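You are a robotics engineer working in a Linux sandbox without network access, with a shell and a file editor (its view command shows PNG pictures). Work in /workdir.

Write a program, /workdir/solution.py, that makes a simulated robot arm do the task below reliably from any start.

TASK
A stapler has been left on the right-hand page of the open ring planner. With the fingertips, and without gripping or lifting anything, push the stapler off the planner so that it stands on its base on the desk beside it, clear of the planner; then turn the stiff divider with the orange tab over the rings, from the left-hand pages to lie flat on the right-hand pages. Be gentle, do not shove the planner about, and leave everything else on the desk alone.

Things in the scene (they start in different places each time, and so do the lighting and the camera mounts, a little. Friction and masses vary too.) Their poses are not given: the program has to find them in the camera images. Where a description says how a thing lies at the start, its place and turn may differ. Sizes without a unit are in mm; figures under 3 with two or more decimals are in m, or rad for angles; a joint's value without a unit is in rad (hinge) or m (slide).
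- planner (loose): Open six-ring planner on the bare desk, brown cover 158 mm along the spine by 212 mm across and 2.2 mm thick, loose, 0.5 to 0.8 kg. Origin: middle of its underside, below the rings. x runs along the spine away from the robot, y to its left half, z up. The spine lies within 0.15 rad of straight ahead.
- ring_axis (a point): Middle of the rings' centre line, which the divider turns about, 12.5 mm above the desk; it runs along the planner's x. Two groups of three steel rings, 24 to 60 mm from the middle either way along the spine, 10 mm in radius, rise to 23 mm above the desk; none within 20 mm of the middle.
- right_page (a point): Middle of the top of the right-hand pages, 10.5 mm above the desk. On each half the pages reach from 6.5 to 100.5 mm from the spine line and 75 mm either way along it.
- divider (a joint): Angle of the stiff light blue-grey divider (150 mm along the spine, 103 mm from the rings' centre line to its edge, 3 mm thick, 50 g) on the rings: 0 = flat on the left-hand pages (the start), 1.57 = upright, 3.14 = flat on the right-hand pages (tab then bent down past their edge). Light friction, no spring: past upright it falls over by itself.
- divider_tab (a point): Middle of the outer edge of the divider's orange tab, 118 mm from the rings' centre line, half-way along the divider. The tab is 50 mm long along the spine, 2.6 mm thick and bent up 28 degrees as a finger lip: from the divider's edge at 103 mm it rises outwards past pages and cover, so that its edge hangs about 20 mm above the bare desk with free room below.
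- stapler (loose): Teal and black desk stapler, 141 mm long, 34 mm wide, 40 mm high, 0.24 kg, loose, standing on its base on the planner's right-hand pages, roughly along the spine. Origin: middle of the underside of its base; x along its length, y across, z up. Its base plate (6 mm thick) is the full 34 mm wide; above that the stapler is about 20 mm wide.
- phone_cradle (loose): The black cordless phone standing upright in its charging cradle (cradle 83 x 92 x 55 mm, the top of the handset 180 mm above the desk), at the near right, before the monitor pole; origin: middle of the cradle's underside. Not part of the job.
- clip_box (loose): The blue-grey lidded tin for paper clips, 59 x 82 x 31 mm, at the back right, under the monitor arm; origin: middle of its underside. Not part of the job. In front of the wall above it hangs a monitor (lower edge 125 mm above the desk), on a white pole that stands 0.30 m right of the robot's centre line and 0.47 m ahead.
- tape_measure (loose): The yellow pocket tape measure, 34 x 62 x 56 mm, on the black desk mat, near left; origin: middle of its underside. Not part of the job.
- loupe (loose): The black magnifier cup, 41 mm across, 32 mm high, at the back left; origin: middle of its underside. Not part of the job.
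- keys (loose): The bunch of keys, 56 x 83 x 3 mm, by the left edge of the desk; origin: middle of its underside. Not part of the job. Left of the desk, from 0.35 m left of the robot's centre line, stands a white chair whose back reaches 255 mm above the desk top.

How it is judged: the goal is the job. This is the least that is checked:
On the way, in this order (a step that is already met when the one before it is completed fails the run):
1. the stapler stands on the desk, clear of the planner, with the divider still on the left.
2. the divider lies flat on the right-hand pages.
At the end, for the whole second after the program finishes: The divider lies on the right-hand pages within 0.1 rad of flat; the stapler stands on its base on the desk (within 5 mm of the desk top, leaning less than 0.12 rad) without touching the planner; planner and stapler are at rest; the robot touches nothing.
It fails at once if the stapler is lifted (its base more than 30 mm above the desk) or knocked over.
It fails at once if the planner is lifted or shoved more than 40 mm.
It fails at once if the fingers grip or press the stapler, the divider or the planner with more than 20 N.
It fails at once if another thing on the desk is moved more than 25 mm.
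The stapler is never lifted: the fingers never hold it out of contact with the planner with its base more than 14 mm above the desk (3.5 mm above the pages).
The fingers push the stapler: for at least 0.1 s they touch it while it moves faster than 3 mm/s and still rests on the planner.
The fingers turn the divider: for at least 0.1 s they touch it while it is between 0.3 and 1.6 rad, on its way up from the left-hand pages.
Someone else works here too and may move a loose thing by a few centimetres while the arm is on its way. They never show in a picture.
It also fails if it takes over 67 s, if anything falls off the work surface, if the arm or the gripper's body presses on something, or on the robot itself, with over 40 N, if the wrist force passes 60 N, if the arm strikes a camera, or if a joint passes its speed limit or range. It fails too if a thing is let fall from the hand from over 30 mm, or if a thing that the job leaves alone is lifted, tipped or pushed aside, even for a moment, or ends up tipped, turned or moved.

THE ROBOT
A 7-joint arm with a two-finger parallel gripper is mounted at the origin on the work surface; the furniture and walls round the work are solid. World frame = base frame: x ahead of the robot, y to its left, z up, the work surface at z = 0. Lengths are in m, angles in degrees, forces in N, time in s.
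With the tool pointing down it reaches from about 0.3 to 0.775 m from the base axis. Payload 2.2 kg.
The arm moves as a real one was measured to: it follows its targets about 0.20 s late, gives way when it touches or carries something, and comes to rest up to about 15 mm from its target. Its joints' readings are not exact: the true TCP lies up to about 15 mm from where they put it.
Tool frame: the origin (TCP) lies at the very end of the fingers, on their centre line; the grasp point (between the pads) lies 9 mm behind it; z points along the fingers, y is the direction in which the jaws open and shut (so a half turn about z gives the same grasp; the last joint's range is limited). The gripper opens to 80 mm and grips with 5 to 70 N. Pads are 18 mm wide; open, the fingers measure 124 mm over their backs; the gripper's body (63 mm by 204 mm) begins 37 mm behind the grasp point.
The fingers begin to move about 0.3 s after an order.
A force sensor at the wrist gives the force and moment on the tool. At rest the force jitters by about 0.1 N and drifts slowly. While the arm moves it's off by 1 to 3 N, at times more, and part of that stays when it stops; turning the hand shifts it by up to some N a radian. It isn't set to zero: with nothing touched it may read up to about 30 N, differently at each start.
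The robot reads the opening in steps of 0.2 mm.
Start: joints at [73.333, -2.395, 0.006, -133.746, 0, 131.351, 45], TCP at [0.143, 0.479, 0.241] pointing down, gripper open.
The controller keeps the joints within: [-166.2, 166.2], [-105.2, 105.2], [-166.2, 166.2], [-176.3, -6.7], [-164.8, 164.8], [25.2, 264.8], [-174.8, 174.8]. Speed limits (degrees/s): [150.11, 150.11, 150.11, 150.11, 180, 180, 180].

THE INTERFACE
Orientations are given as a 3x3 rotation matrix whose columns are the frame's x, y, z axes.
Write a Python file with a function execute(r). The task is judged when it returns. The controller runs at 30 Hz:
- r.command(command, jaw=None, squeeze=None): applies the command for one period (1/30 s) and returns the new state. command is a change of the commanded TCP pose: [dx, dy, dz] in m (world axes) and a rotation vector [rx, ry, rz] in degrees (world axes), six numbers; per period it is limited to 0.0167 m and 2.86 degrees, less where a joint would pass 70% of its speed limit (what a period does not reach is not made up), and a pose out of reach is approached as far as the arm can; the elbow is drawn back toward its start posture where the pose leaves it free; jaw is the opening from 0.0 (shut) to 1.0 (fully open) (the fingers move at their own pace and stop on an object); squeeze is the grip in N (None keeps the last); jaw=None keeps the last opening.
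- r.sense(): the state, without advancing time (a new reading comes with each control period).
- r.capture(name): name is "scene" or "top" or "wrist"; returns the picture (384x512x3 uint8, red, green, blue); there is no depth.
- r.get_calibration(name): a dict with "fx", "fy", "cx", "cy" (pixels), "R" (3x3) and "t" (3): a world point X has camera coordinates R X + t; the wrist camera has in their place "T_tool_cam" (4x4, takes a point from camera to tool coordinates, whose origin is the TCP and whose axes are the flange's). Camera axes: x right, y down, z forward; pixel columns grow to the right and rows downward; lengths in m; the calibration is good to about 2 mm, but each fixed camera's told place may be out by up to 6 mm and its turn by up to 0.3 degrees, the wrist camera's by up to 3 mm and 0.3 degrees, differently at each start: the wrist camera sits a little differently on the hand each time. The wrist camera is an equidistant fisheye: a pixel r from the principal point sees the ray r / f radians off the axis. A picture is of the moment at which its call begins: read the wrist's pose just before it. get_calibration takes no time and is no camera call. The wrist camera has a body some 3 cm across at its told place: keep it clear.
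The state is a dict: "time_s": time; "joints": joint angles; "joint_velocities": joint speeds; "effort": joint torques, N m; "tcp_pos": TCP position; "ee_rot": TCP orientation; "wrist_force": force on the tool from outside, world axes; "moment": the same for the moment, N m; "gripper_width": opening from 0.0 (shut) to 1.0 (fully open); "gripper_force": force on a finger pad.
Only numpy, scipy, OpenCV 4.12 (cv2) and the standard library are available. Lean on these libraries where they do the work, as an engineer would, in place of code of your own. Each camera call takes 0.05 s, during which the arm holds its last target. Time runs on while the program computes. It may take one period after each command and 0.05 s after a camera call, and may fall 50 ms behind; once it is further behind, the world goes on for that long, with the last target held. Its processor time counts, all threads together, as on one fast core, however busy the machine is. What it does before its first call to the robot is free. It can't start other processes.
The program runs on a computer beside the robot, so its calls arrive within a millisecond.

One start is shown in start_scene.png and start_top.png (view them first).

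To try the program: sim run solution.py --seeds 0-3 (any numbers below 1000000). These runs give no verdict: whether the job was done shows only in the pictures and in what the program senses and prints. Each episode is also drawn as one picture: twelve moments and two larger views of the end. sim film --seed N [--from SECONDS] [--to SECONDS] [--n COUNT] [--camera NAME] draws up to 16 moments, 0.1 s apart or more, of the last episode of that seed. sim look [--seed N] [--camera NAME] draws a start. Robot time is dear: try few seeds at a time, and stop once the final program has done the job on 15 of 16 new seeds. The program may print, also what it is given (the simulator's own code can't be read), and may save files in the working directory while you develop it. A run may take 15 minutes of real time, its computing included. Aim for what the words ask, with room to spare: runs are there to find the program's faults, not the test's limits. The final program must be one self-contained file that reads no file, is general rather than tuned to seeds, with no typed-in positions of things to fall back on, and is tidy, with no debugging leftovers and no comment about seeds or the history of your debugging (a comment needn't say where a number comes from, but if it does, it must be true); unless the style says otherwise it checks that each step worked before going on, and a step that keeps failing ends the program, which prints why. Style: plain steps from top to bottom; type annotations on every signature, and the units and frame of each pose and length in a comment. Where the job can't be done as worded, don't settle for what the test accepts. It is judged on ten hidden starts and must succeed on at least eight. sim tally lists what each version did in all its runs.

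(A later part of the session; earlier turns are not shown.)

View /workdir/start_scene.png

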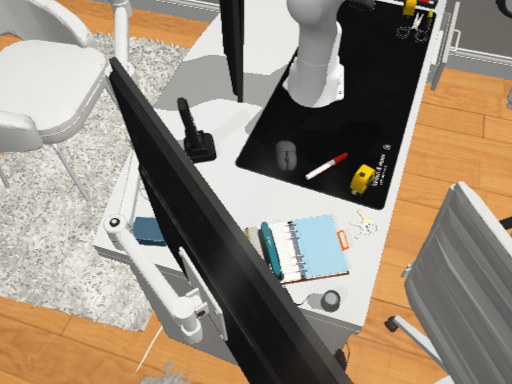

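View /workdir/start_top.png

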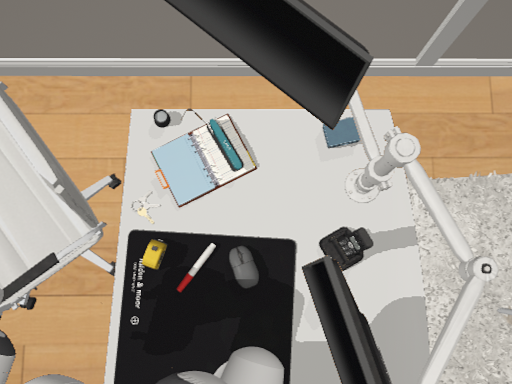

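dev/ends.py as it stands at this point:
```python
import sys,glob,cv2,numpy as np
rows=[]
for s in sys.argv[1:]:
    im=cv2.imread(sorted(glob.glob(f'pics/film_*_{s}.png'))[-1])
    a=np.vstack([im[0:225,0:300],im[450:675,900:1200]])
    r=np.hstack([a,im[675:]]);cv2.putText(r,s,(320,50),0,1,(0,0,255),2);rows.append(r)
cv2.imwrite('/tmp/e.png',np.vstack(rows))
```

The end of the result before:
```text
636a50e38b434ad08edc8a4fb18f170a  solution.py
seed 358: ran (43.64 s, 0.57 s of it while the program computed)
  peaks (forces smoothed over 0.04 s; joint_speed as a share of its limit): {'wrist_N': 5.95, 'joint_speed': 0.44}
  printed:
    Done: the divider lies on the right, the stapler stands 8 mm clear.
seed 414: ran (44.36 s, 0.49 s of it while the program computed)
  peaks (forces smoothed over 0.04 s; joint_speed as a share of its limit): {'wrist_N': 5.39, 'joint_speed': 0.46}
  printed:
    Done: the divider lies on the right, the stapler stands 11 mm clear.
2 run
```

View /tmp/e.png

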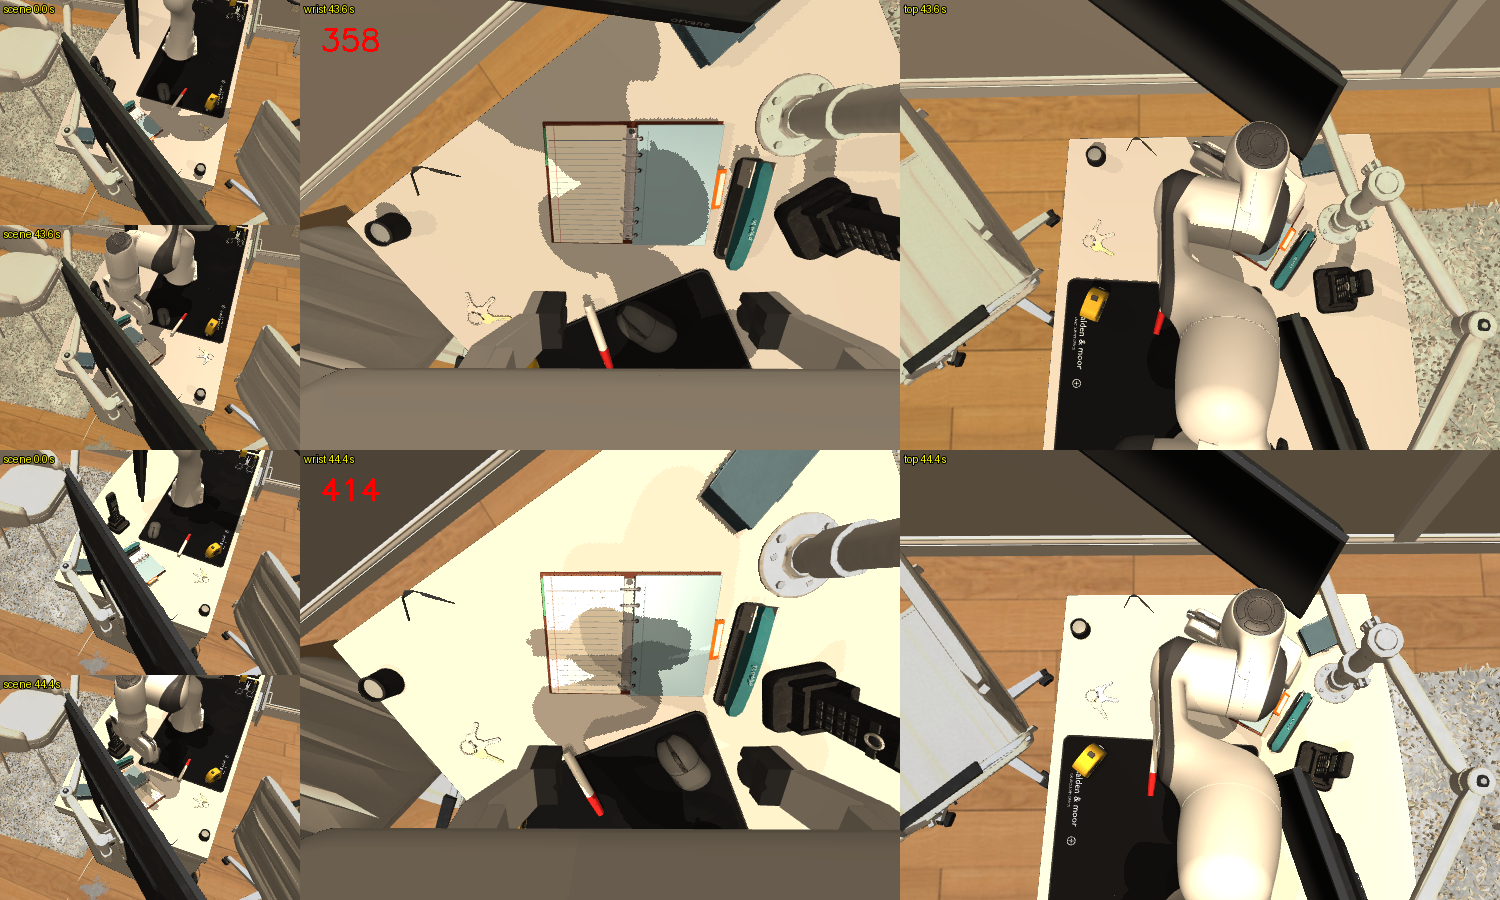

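```bash
cd /workdir && sim run solution.py --seeds 500-503 | grep -v drawn; python3 dev/ends.py 500 501 502 503
```

View /tmp/e.png

```text
seed 500: ran (43.02 s, 0.35 s of it while the program computed)
  peaks (forces smoothed over 0.04 s; joint_speed as a share of its limit): {'wrist_N': 4.96, 'joint_speed': 0.47}
  printed:
    Done: the divider lies on the right, the stapler stands 10 mm clear.
seed 501: ran (44.52 s, 0.32 s of it while the program computed)
  peaks (forces smoothed over 0.04 s; joint_speed as a share of its limit): {'wrist_N': 6.36, 'joint_speed': 0.5}
  printed:
    Done: the divider lies on the right, the stapler stands 13 mm clear.
seed 502: ran (43.23 s, 0.36 s of it while the program computed)
  peaks (forces smoothed over 0.04 s; joint_speed as a share of its limit): {'wrist_N': 5.43, 'joint_speed': 0.46}
  printed:
    Done: the divider lies on the right, the stapler stands 12 mm clear.
seed 503: ran (43.26 s, 0.33 s of it while the program computed)
  peaks (forces smoothed over 0.04 s; joint_speed as a share of its limit): {'wrist_N': 5.83, 'joint_speed': 0.46}
  printed:
    Done: the divider lies on the right, the stapler stands 14 mm clear.
4 run
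```

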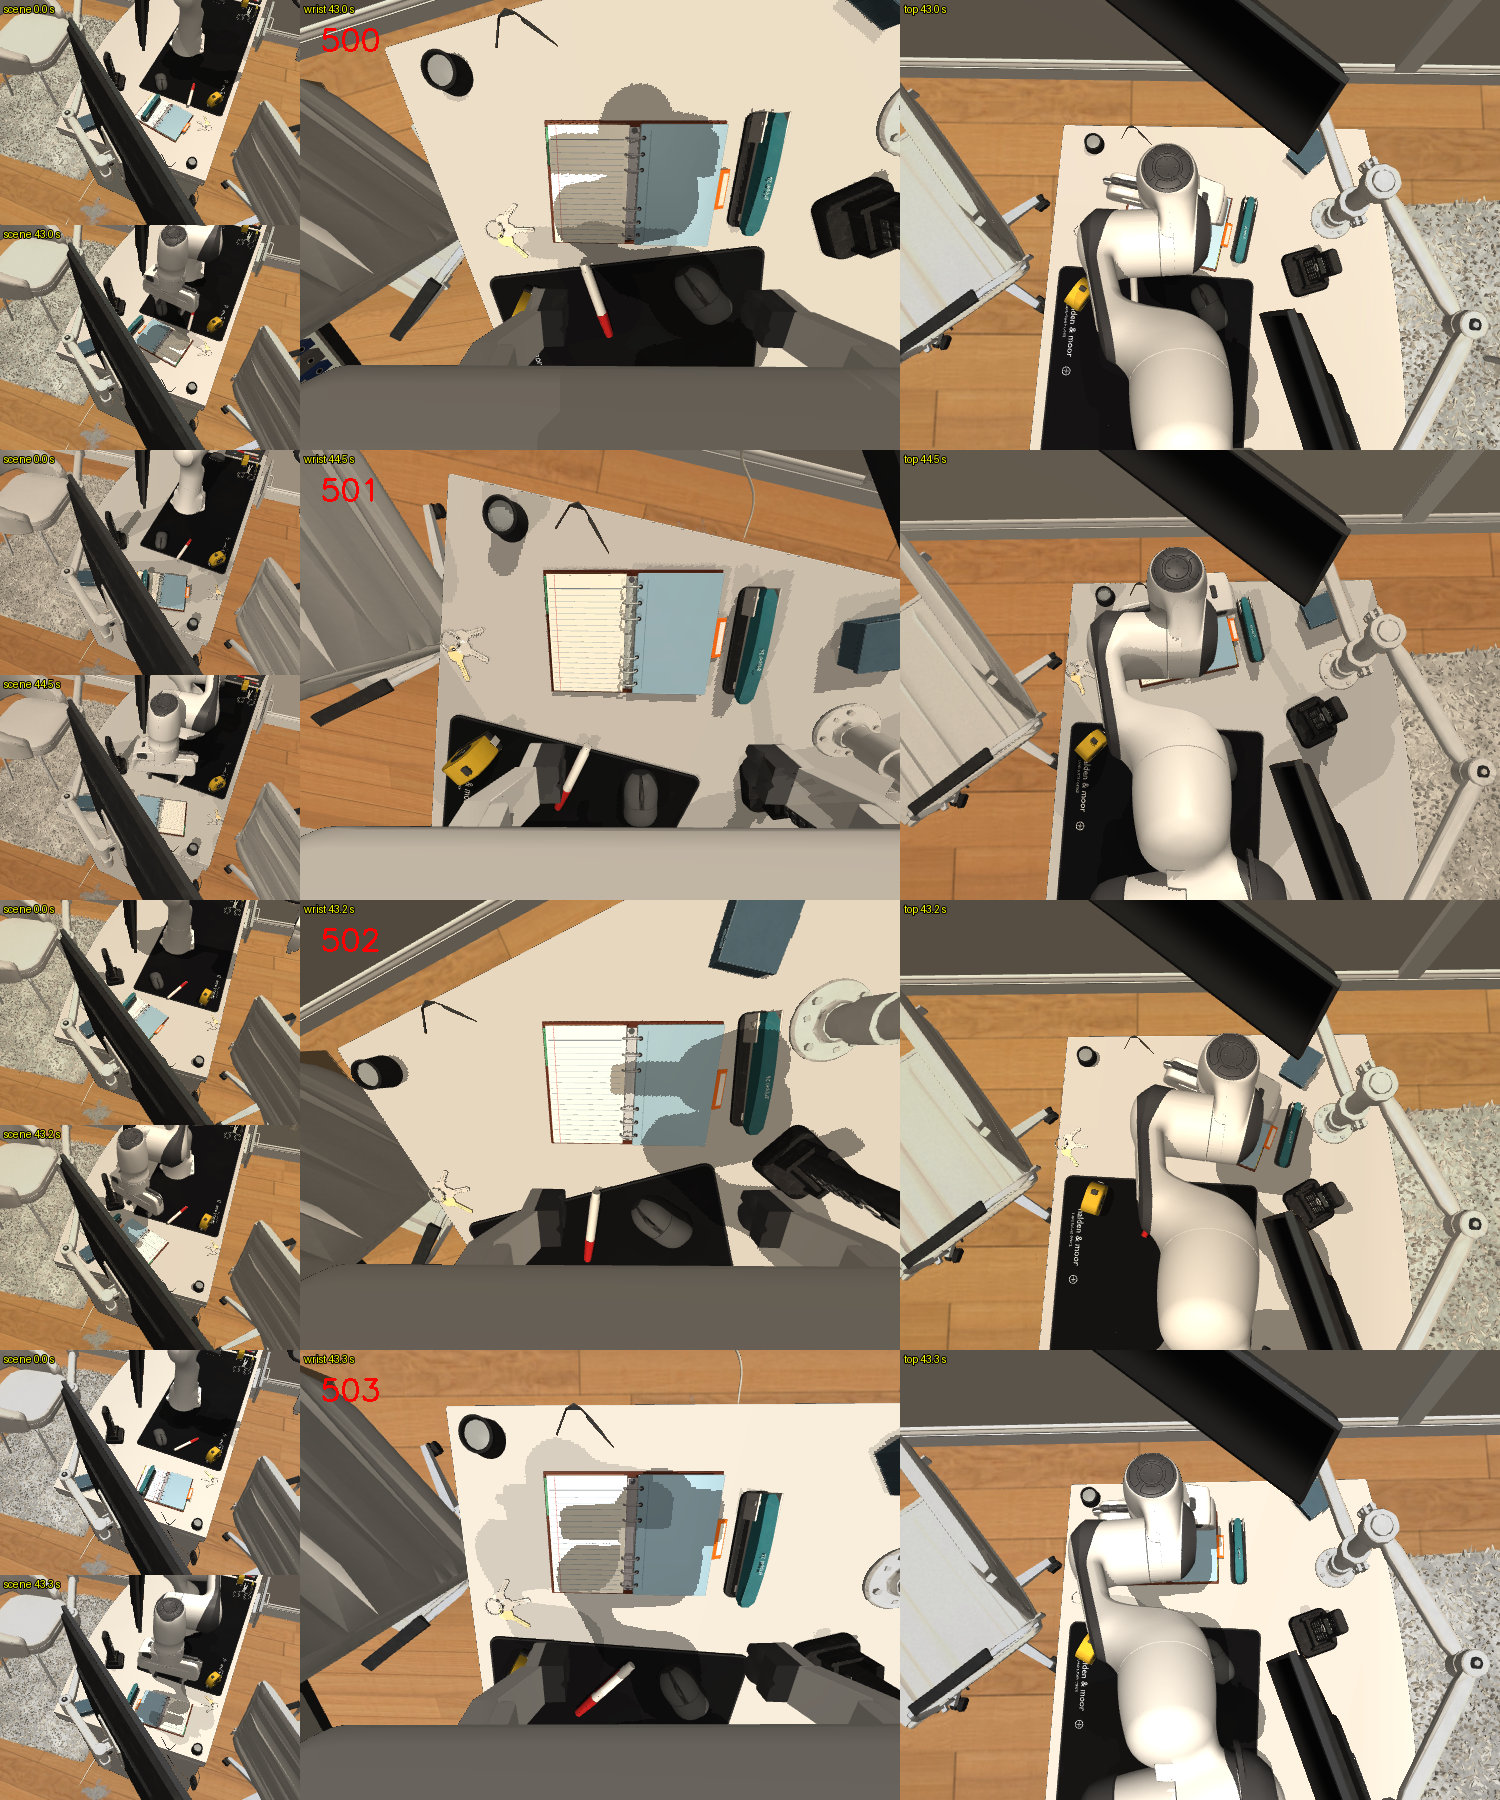

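```bash
cd /workdir && sim run solution.py --seeds 504-507 | grep -v drawn; python3 dev/ends.py 504 505 506 507
```

View /tmp/e.png

```text
seed 504: ran (44.07 s, 0.3 s of it while the program computed)
  peaks (forces smoothed over 0.04 s; joint_speed as a share of its limit): {'wrist_N': 5.01, 'joint_speed': 0.47}
  printed:
    Done: the divider lies on the right, the stapler stands 17 mm clear.
seed 505: ran (43.23 s, 0.33 s of it while the program computed)
  peaks (forces smoothed over 0.04 s; joint_speed as a share of its limit): {'wrist_N': 9.4, 'joint_speed': 0.62}
  printed:
    Done: the divider lies on the right, the stapler stands 15 mm clear.
seed 506: ran (45.0 s, 0.37 s of it while the program computed)
  peaks (forces smoothed over 0.04 s; joint_speed as a share of its limit): {'wrist_N': 4.84, 'joint_speed': 0.46}
  printed:
    Done: the divider lies on the right, the stapler stands 16 mm clear.
seed 507: ran (43.8 s, 0.3 s of it while the program computed)
  peaks (forces smoothed over 0.04 s; joint_speed as a share of its limit): {'wrist_N': 5.1, 'joint_speed': 0.47}
  printed:
    Done: the divider lies on the right, the stapler stands 16 mm clear.
4 run
```

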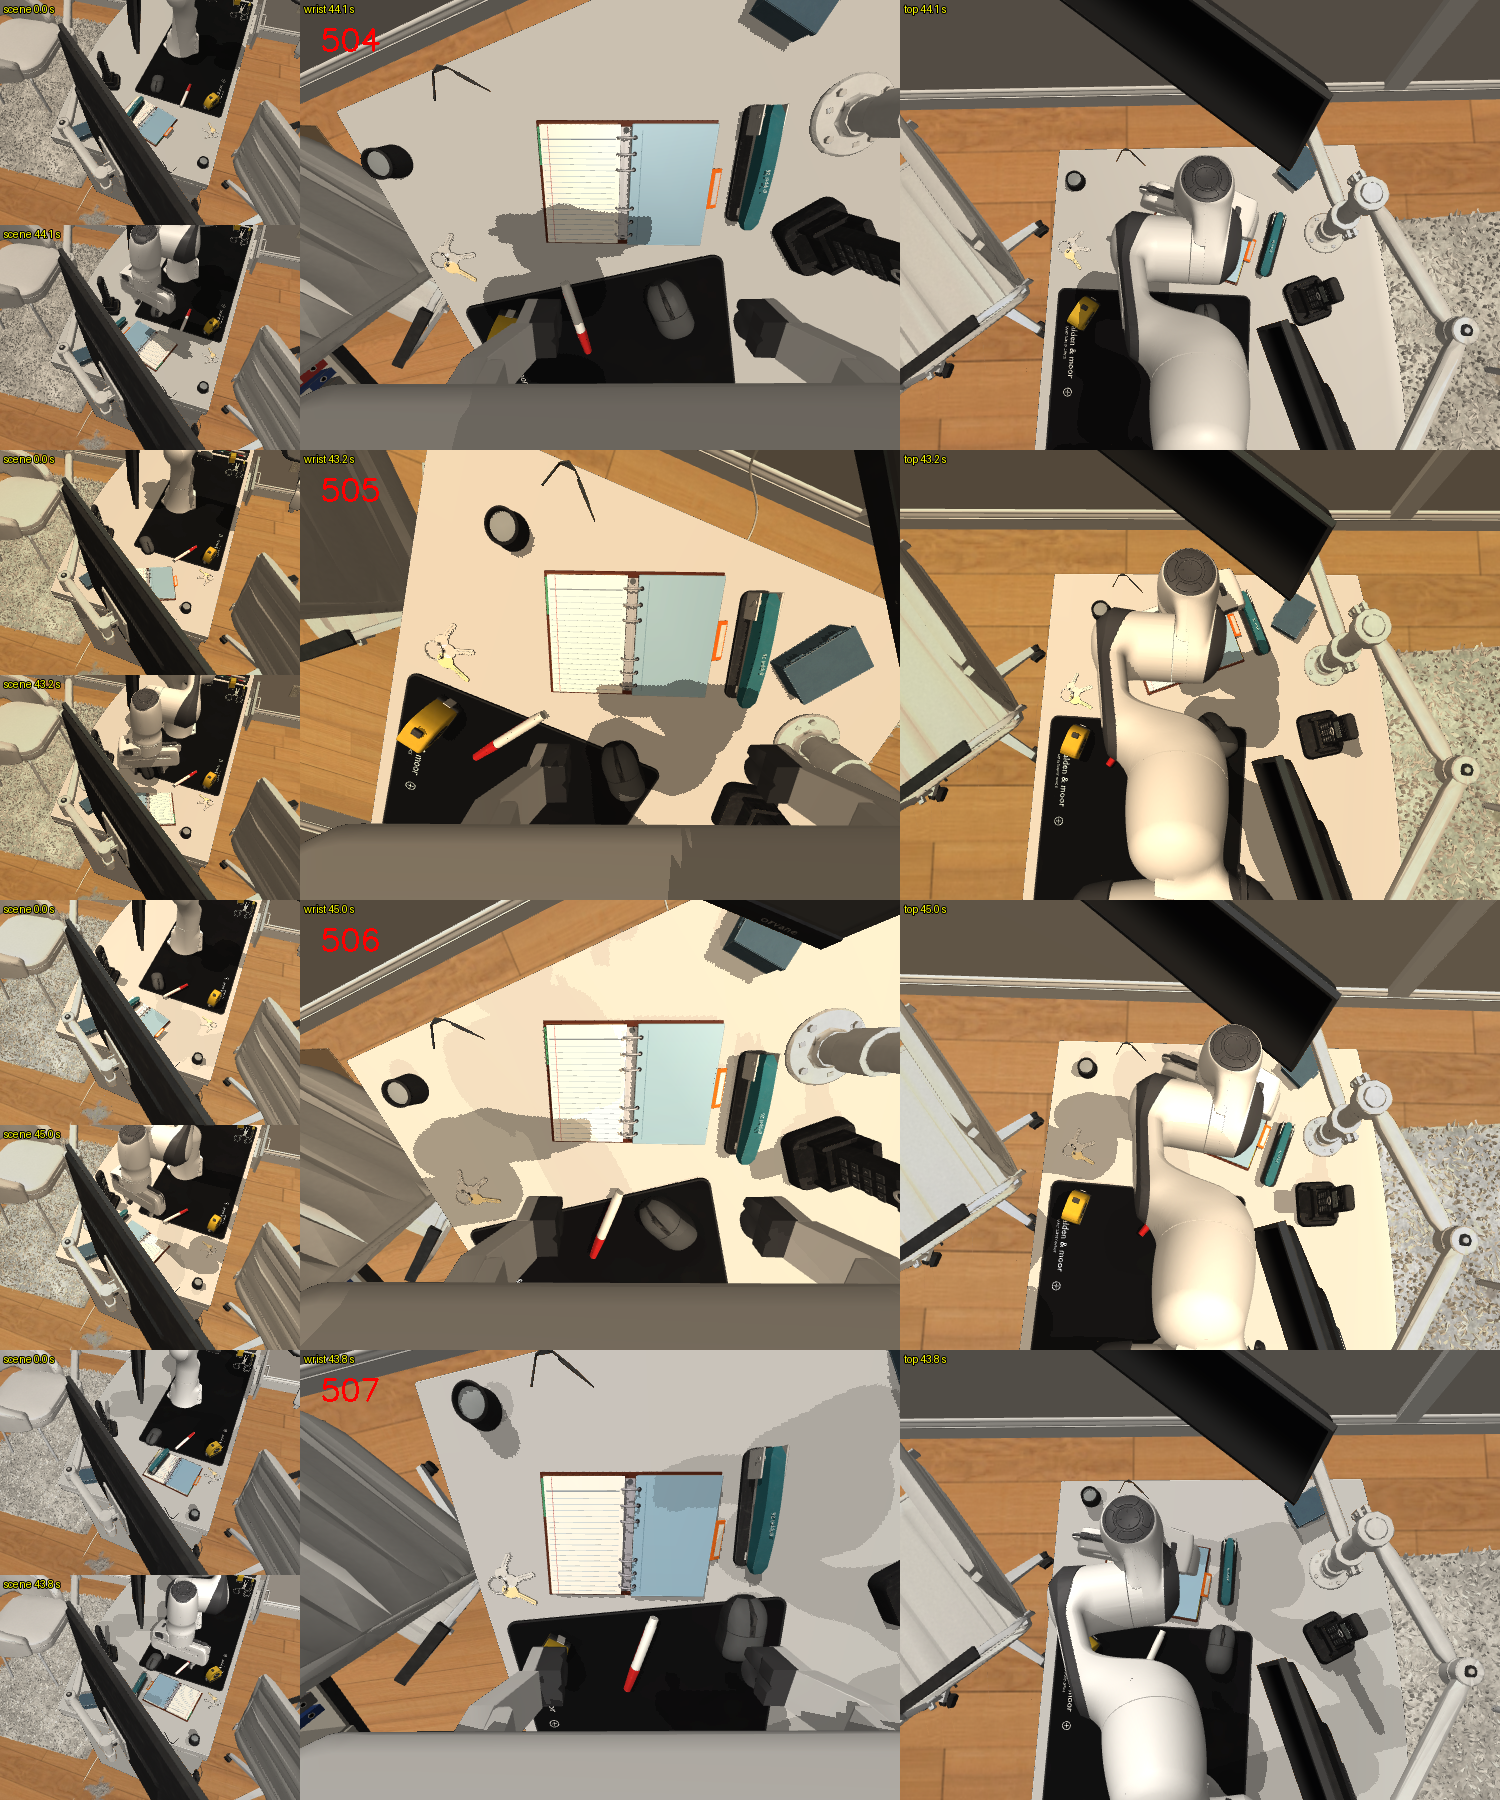

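```bash
cd /workdir && sim run solution.py --seeds 508-511 | grep -v drawn; python3 dev/ends.py 508 509 510 511; for i in $(seq 500 511); do f=$(sim film --seed $i --camera top --from 0 --to 42.5 --n 2 | grep -o '/workdir.*png'); cp $f /tmp/top_$i.png; done
cat > dev/diffs.py <<'EOF'
import sys,cv2,numpy as np
o=[]
for s in sys.argv[1:]:
    im=cv2.imread(f'/tmp/top_{s}.png');h=im.shape[0];w=h*4//3;a,b=im[:,:w],im[:,w:2*w]
    g=lambda x:cv2.cvtColor(x,cv2.COLOR_BGR2GRAY)
    d=cv2.resize(np.dstack([g(a),g(a),g(b)]),(800,600),interpolation=cv2.INTER_CUBIC)[130:480,180:680].copy();cv2.putText(d,s,(5,25),0,.9,(0,255,255),2);o.append(d)
print(im.shape)
while len(o)%3:o.append(o[0]*0)
cv2.imwrite('/tmp/d.png',np.vstack([np.hstack(o[i:i+3]) for i in range(0,len(o),3)]))
EOF
python3 dev/diffs.py $(seq 500 511)
```

View /tmp/e.png

View /tmp/d.png

```text
seed 508: ran (43.17 s, 0.3 s of it while the program computed)
  peaks (forces smoothed over 0.04 s; joint_speed as a share of its limit): {'wrist_N': 4.93, 'joint_speed': 0.47}
  printed:
    Done: the divider lies on the right, the stapler stands 18 mm clear.
seed 509: ran (43.93 s, 0.33 s of it while the program computed)
  peaks (forces smoothed over 0.04 s; joint_speed as a share of its limit): {'wrist_N': 5.71, 'joint_speed': 0.45}
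  printed:
    Done: the divider lies on the right, the stapler stands 15 mm clear.
seed 510: ran (43.73 s, 0.33 s of it while the program computed)
  peaks (forces smoothed over 0.04 s; joint_speed as a share of its limit): {'wrist_N': 5.64, 'joint_speed': 0.45}
  printed:
    Done: the divider lies on the right, the stapler stands 16 mm clear.
seed 511: ran (43.72 s, 0.32 s of it while the program computed)
  peaks (forces smoothed over 0.04 s; joint_speed as a share of its limit): {'wrist_N': 2.43, 'joint_speed': 0.44}
  printed:
    Done: the divider lies on the right, the stapler stands 17 mm clear.
4 run
(450, 1200, 3)
```

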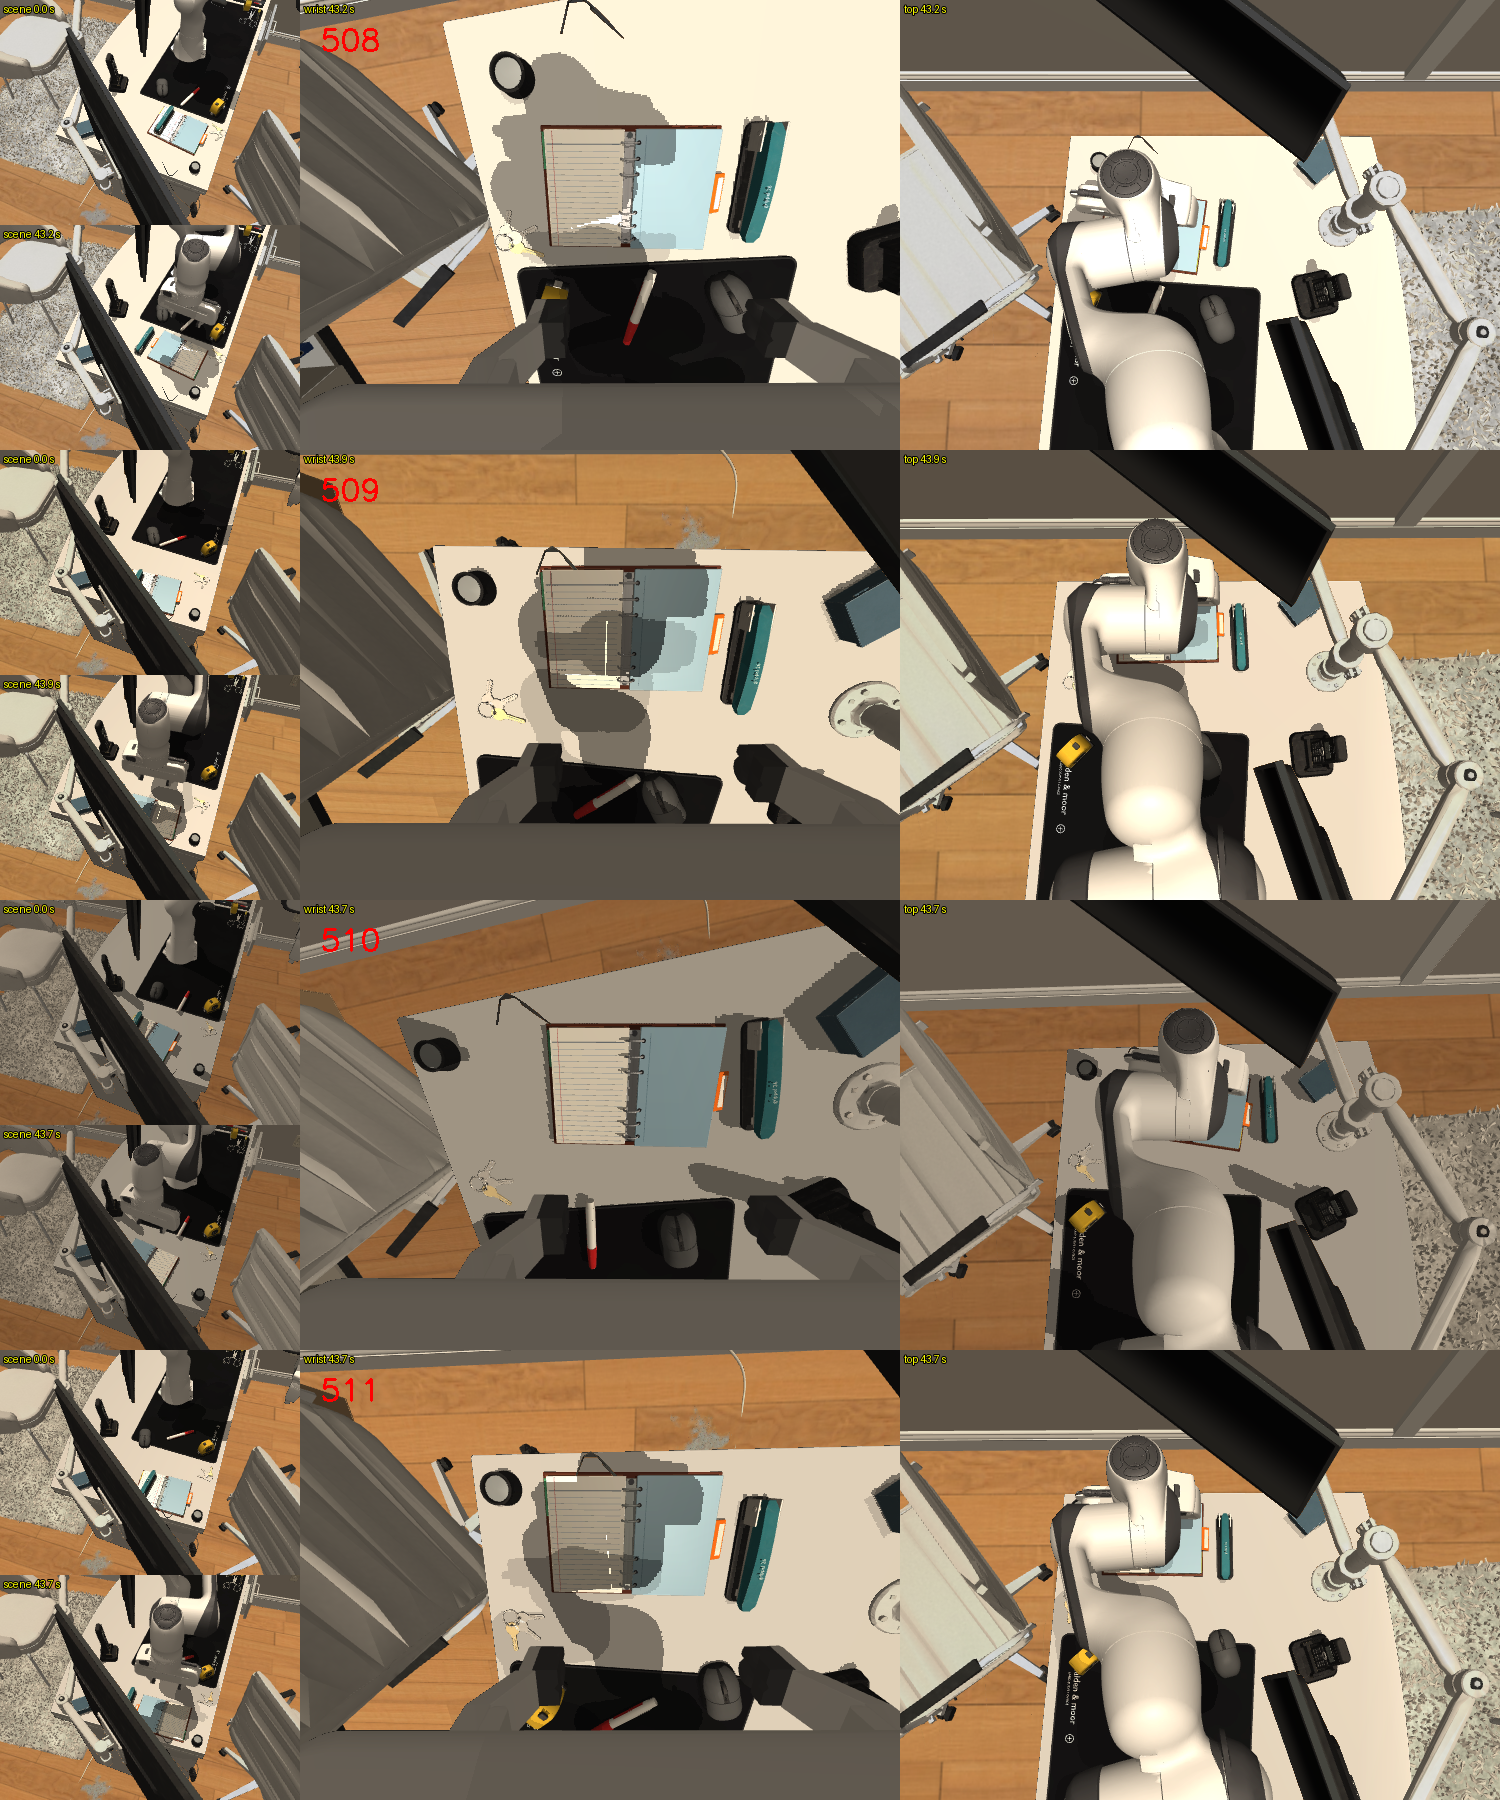

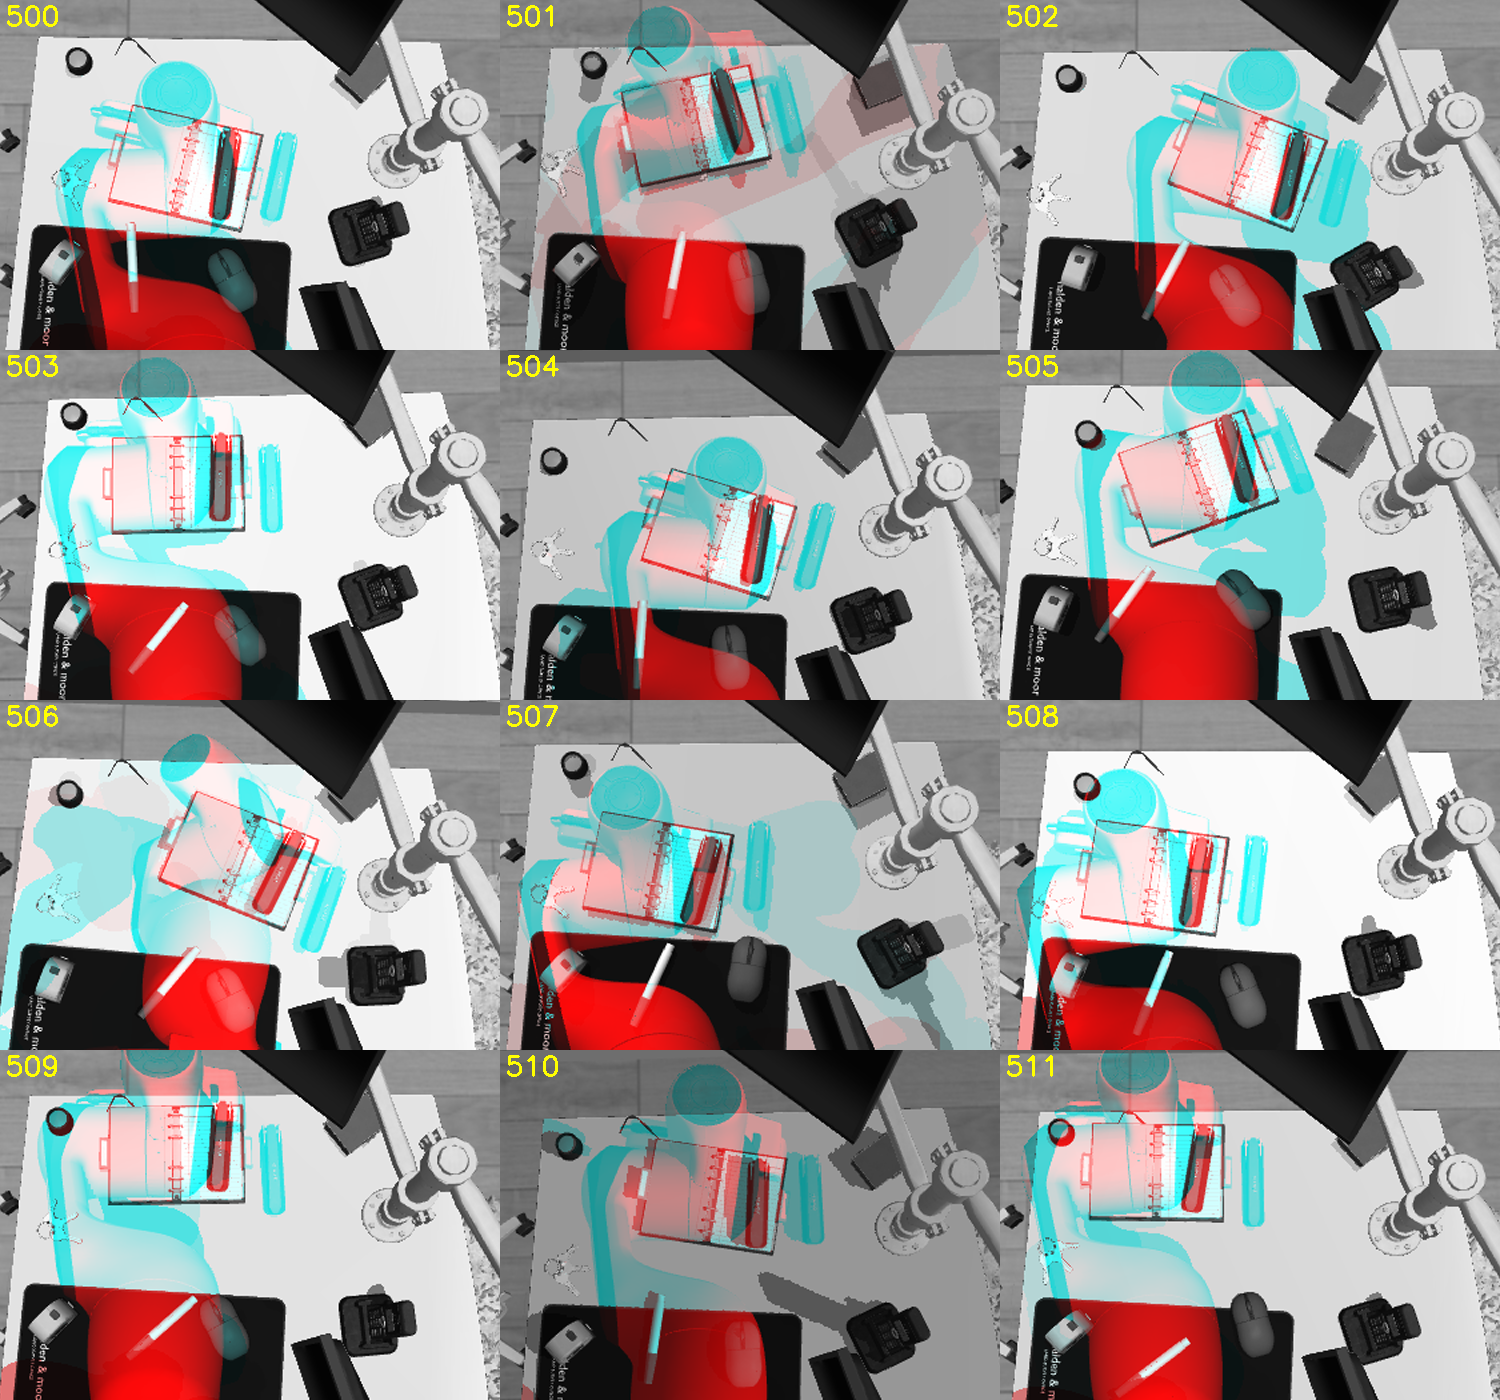

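```bash
cd /workdir && sim run solution.py --seeds 512-515 | grep -v drawn; python3 dev/ends.py 512 513 514 515; for i in $(seq 512 515); do f=$(sim film --seed $i --camera top --from 0 --to 42.5 --n 2 | grep -o '/workdir.*png'); cp $f /tmp/top_$i.png; done; python3 dev/diffs.py 512 513 514 515; md5sum solution.py; awk 'length>120' solution.py; sim tally
```

View /tmp/e.png

View /tmp/d.png

```text
seed 512: ran (43.9 s, 0.37 s of it while the program computed)
  peaks (forces smoothed over 0.04 s; joint_speed as a share of its limit): {'wrist_N': 5.37, 'joint_speed': 0.45}
  printed:
    Done: the divider lies on the right, the stapler stands 14 mm clear.
seed 513: ran (43.76 s, 0.33 s of it while the program computed)
  peaks (forces smoothed over 0.04 s; joint_speed as a share of its limit): {'wrist_N': 8.82, 'joint_speed': 0.61}
  printed:
    Done: the divider lies on the right, the stapler stands 15 mm clear.
seed 514: ran (44.68 s, 0.25 s of it while the program computed)
  peaks (forces smoothed over 0.04 s; joint_speed as a share of its limit): {'wrist_N': 4.95, 'joint_speed': 0.45}
  printed:
    Done: the divider lies on the right, the stapler stands 11 mm clear.
seed 515: ran (44.19 s, 0.69 s of it while the program computed)
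  peaks (forces smoothed over 0.04 s; joint_speed as a share of its limit): {'wrist_N': 4.97, 'joint_speed': 0.51}
  printed:
    Done: the divider lies on the right, the stapler stands 2 mm clear.
4 run
(450, 1200, 3)
636a50e38b434ad08edc8a4fb18f170a  solution.py
versions 1-1: 4 runs
version 2, dev/probe1.py: 1 runs, on seeds 0; peak wrist force 8 N, highest fall 0 mm, largest shift of a thing to be left alone 0 mm
version 3, dev/logged.py: 1 runs, on seeds 0; peak wrist force 6 N, highest fall 0 mm, largest shift of a thing to be left alone 4 mm
version 4, dev/logged.py: 3 runs, on seeds 5,7,21; peak wrist force 9 N, highest fall 0 mm, largest shift of a thing to be left alone 0 mm
version 5, dev/logged.py: 4 runs, on seeds 5,14,21,23; peak wrist force 8 N, highest fall 0 mm, largest shift of a thing to be left alone 0 mm
version 6, dev/logged.py: 4 runs, on seeds 10-11,21,27; peak wrist force 8 N, highest fall 0 mm, largest shift of a thing to be left alone 1 mm
version 7, dev/logged.py: 4 runs, on seeds 11,30-32; peak wrist force 10 N, highest fall 0 mm, largest shift of a thing to be left alone 0 mm
version 8, dev/logged.py: 4 runs, on seeds 64,70,74,80; peak wrist force 8 N, highest fall 0 mm, largest shift of a thing to be left alone 0 mm
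version 9, solution.py: 8 runs, on seeds 100-107; peak wrist force 24 N, highest fall 0 mm, largest shift of a thing to be left alone 0 mm
version 10, dev/logged.py: 1 runs, on seeds 104; peak wrist force 24 N, highest fall 0 mm, largest shift of a thing to be left alone 0 mm
version 11, dev/logged.py: 1 runs, on seeds 104; peak wrist force 5 N, highest fall 0 mm, largest shift of a thing to be left alone 0 mm
version 12, solution.py: 8 runs, on seeds 200-207; peak wrist force 8 N, highest fall 0 mm, largest shift of a thing to be left alone 0 mm
version 13, solution.py as it stands: 18 runs, on seeds 358,414,500-515; peak wrist force 9 N, highest fall 0 mm, largest shift of a thing to be left alone 1 mm
```

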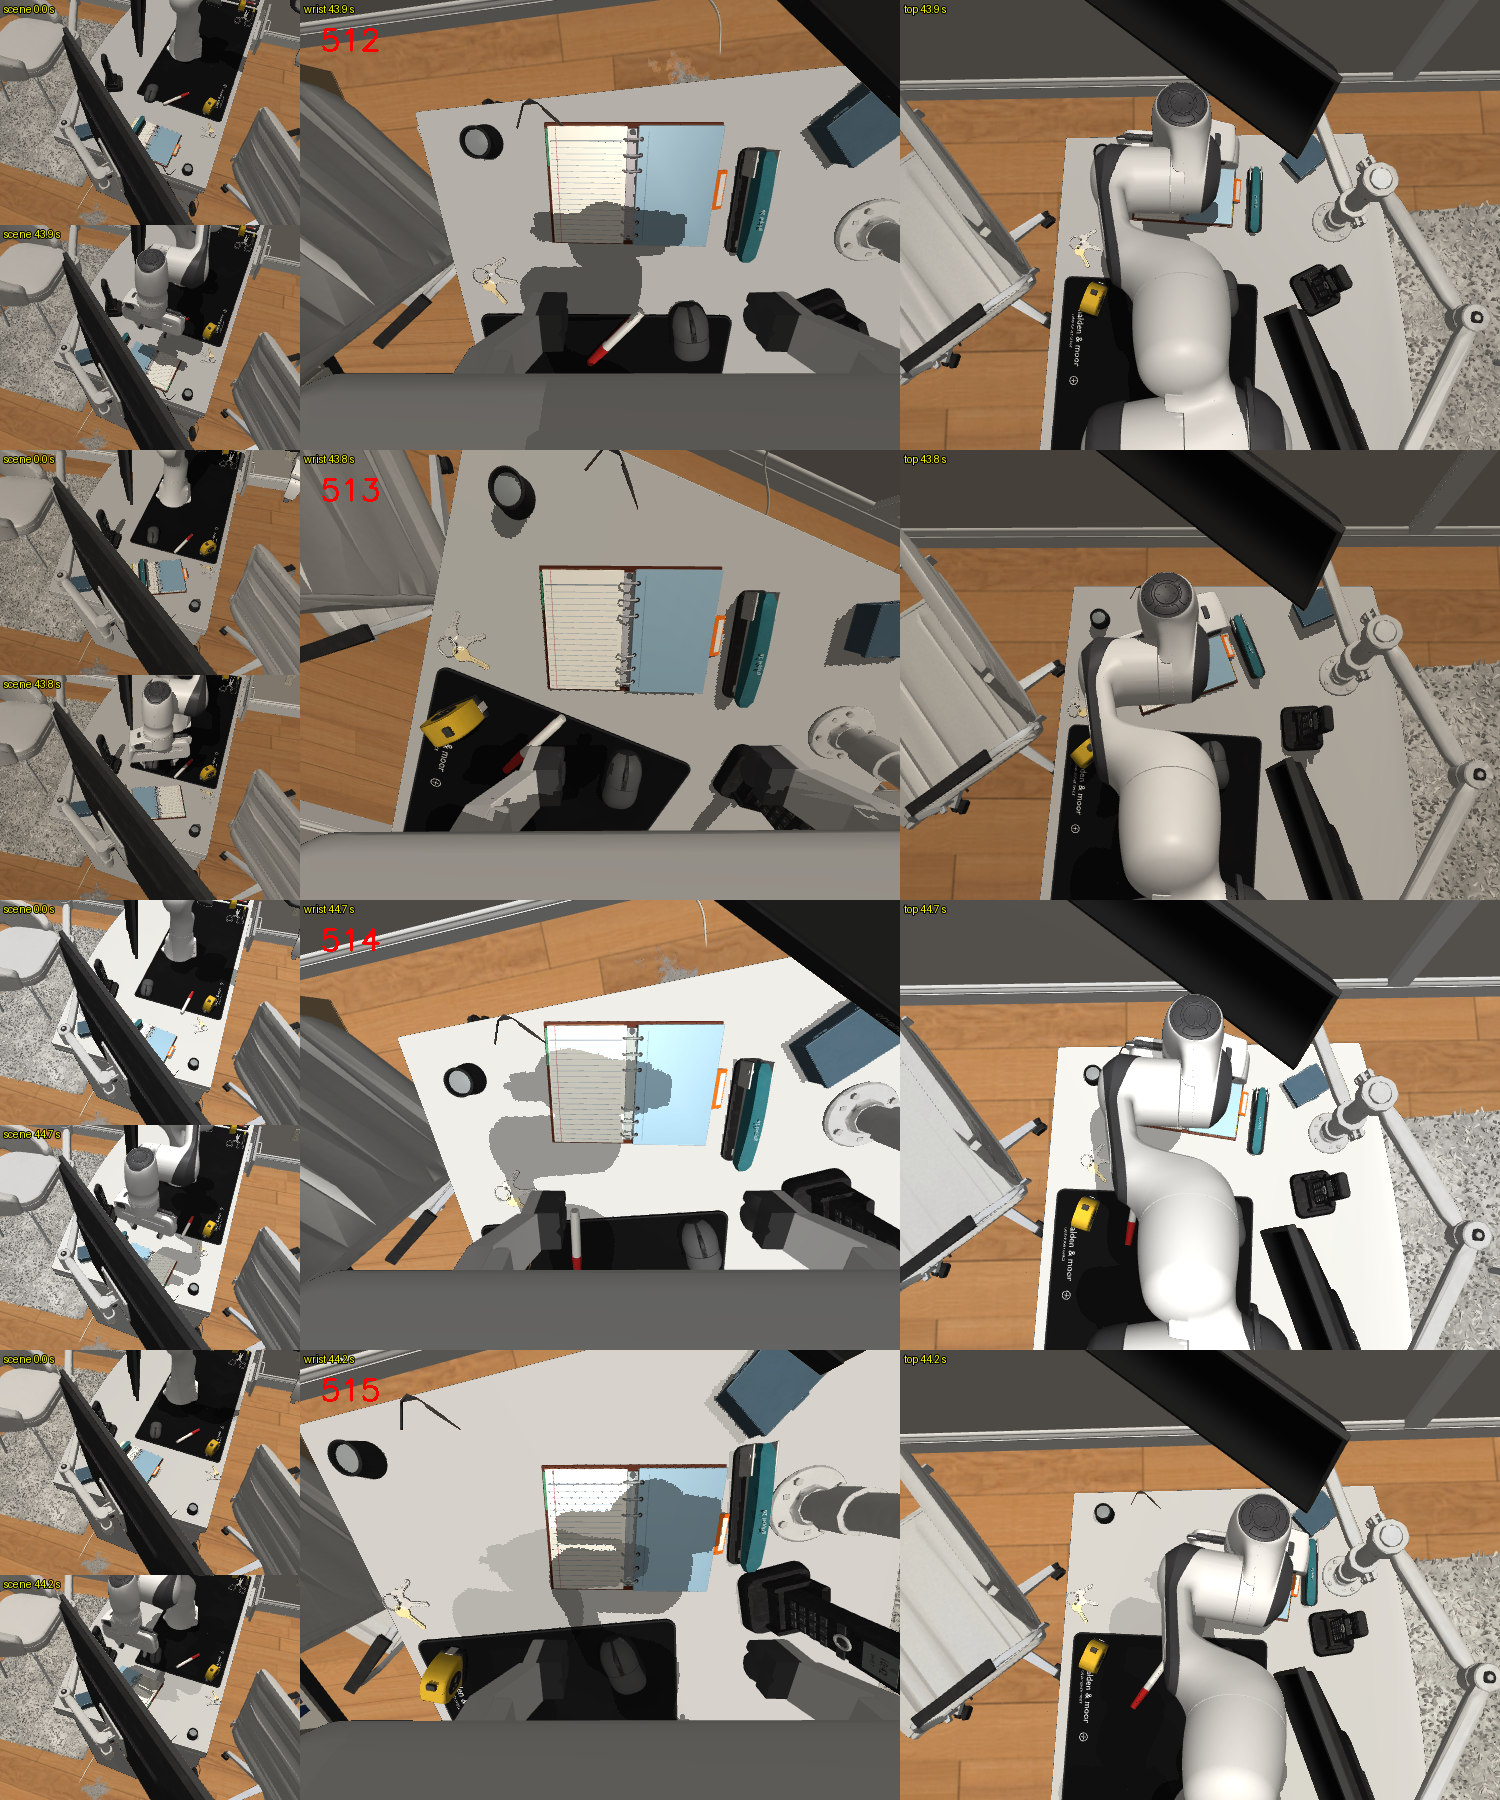

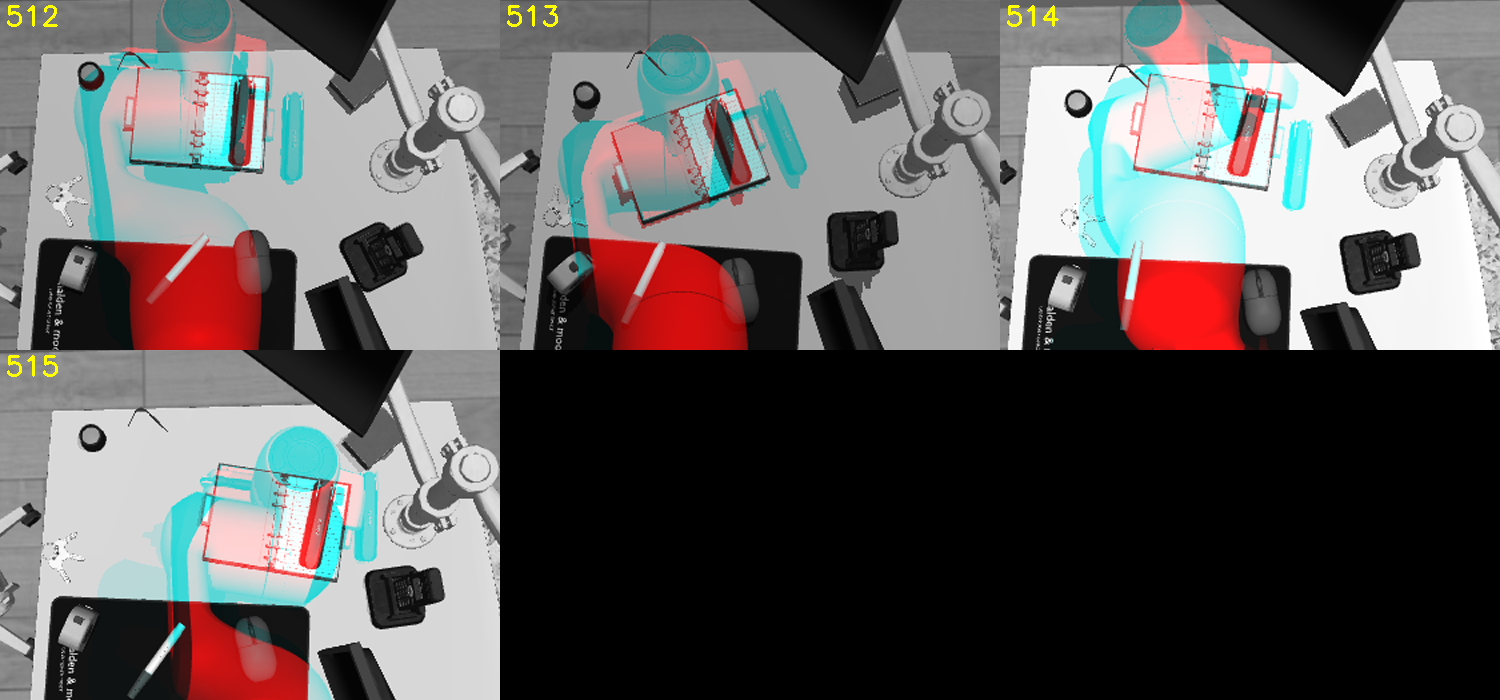

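```bash
cd /workdir && f=$(sim film --seed 515 --camera wrist --from 44.1 --to 44.1 --n 1 | grep -o '/workdir.*png'); python3 -c "
import cv2,glob
im=cv2.imread(sorted(glob.glob('pics/film_*_515.png'))[-1])[675:]
a=cv2.resize(im[80:260,380:520],None,fx=5,fy=5,interpolation=cv2.INTER_CUBIC);b=cv2.resize(im[180:280,960:1050],(810,900),interpolation=cv2.INTER_CUBIC)
cv2.imwrite('/tmp/z.png',cv2.hconcat([a,b]))"
```

View /tmp/z.png

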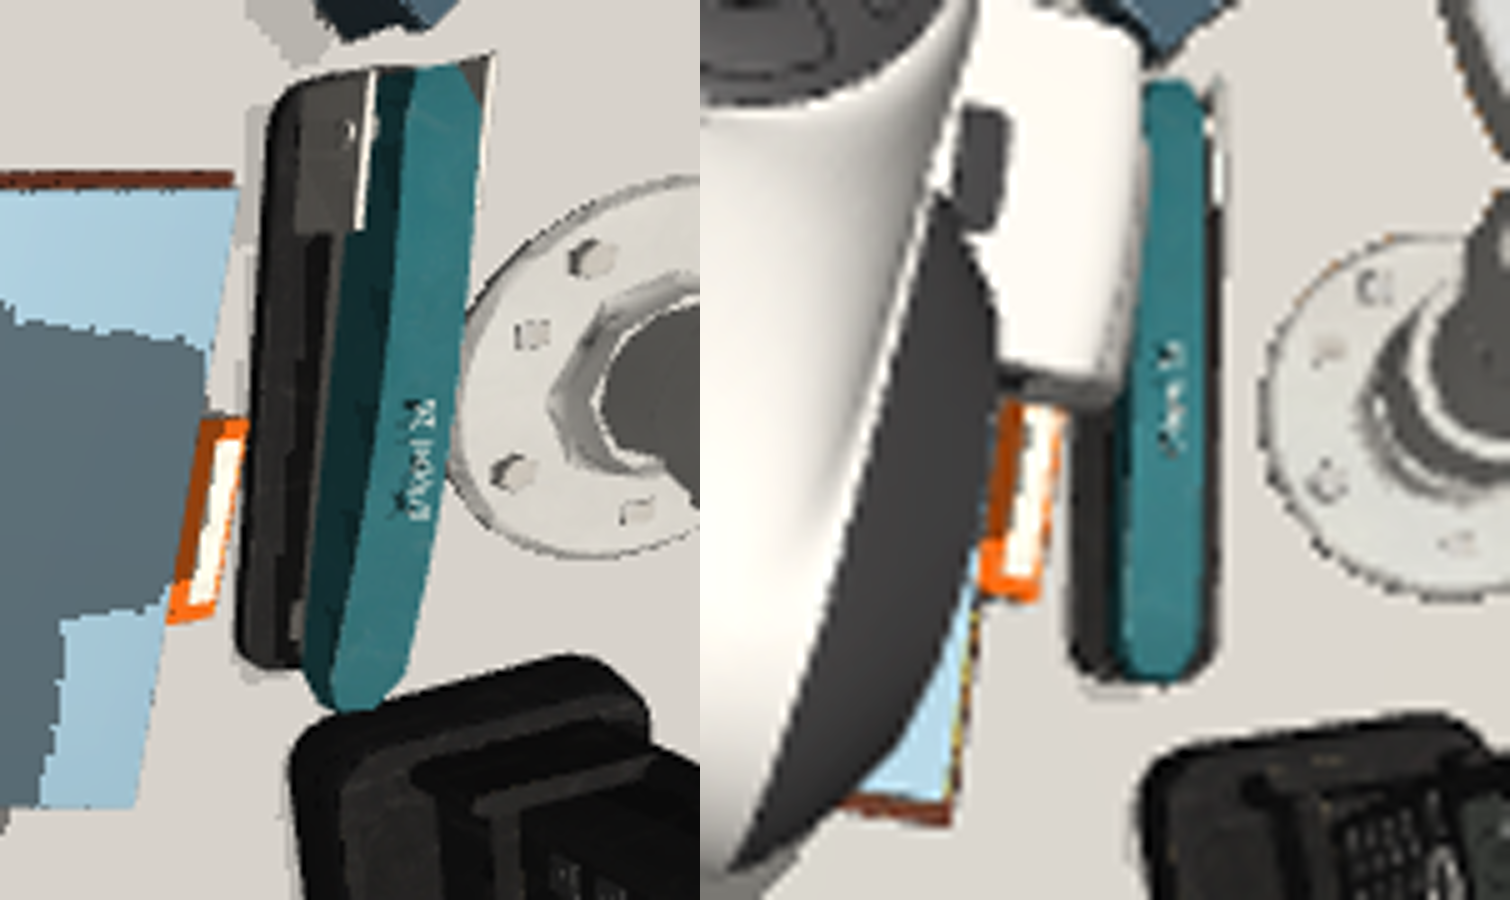

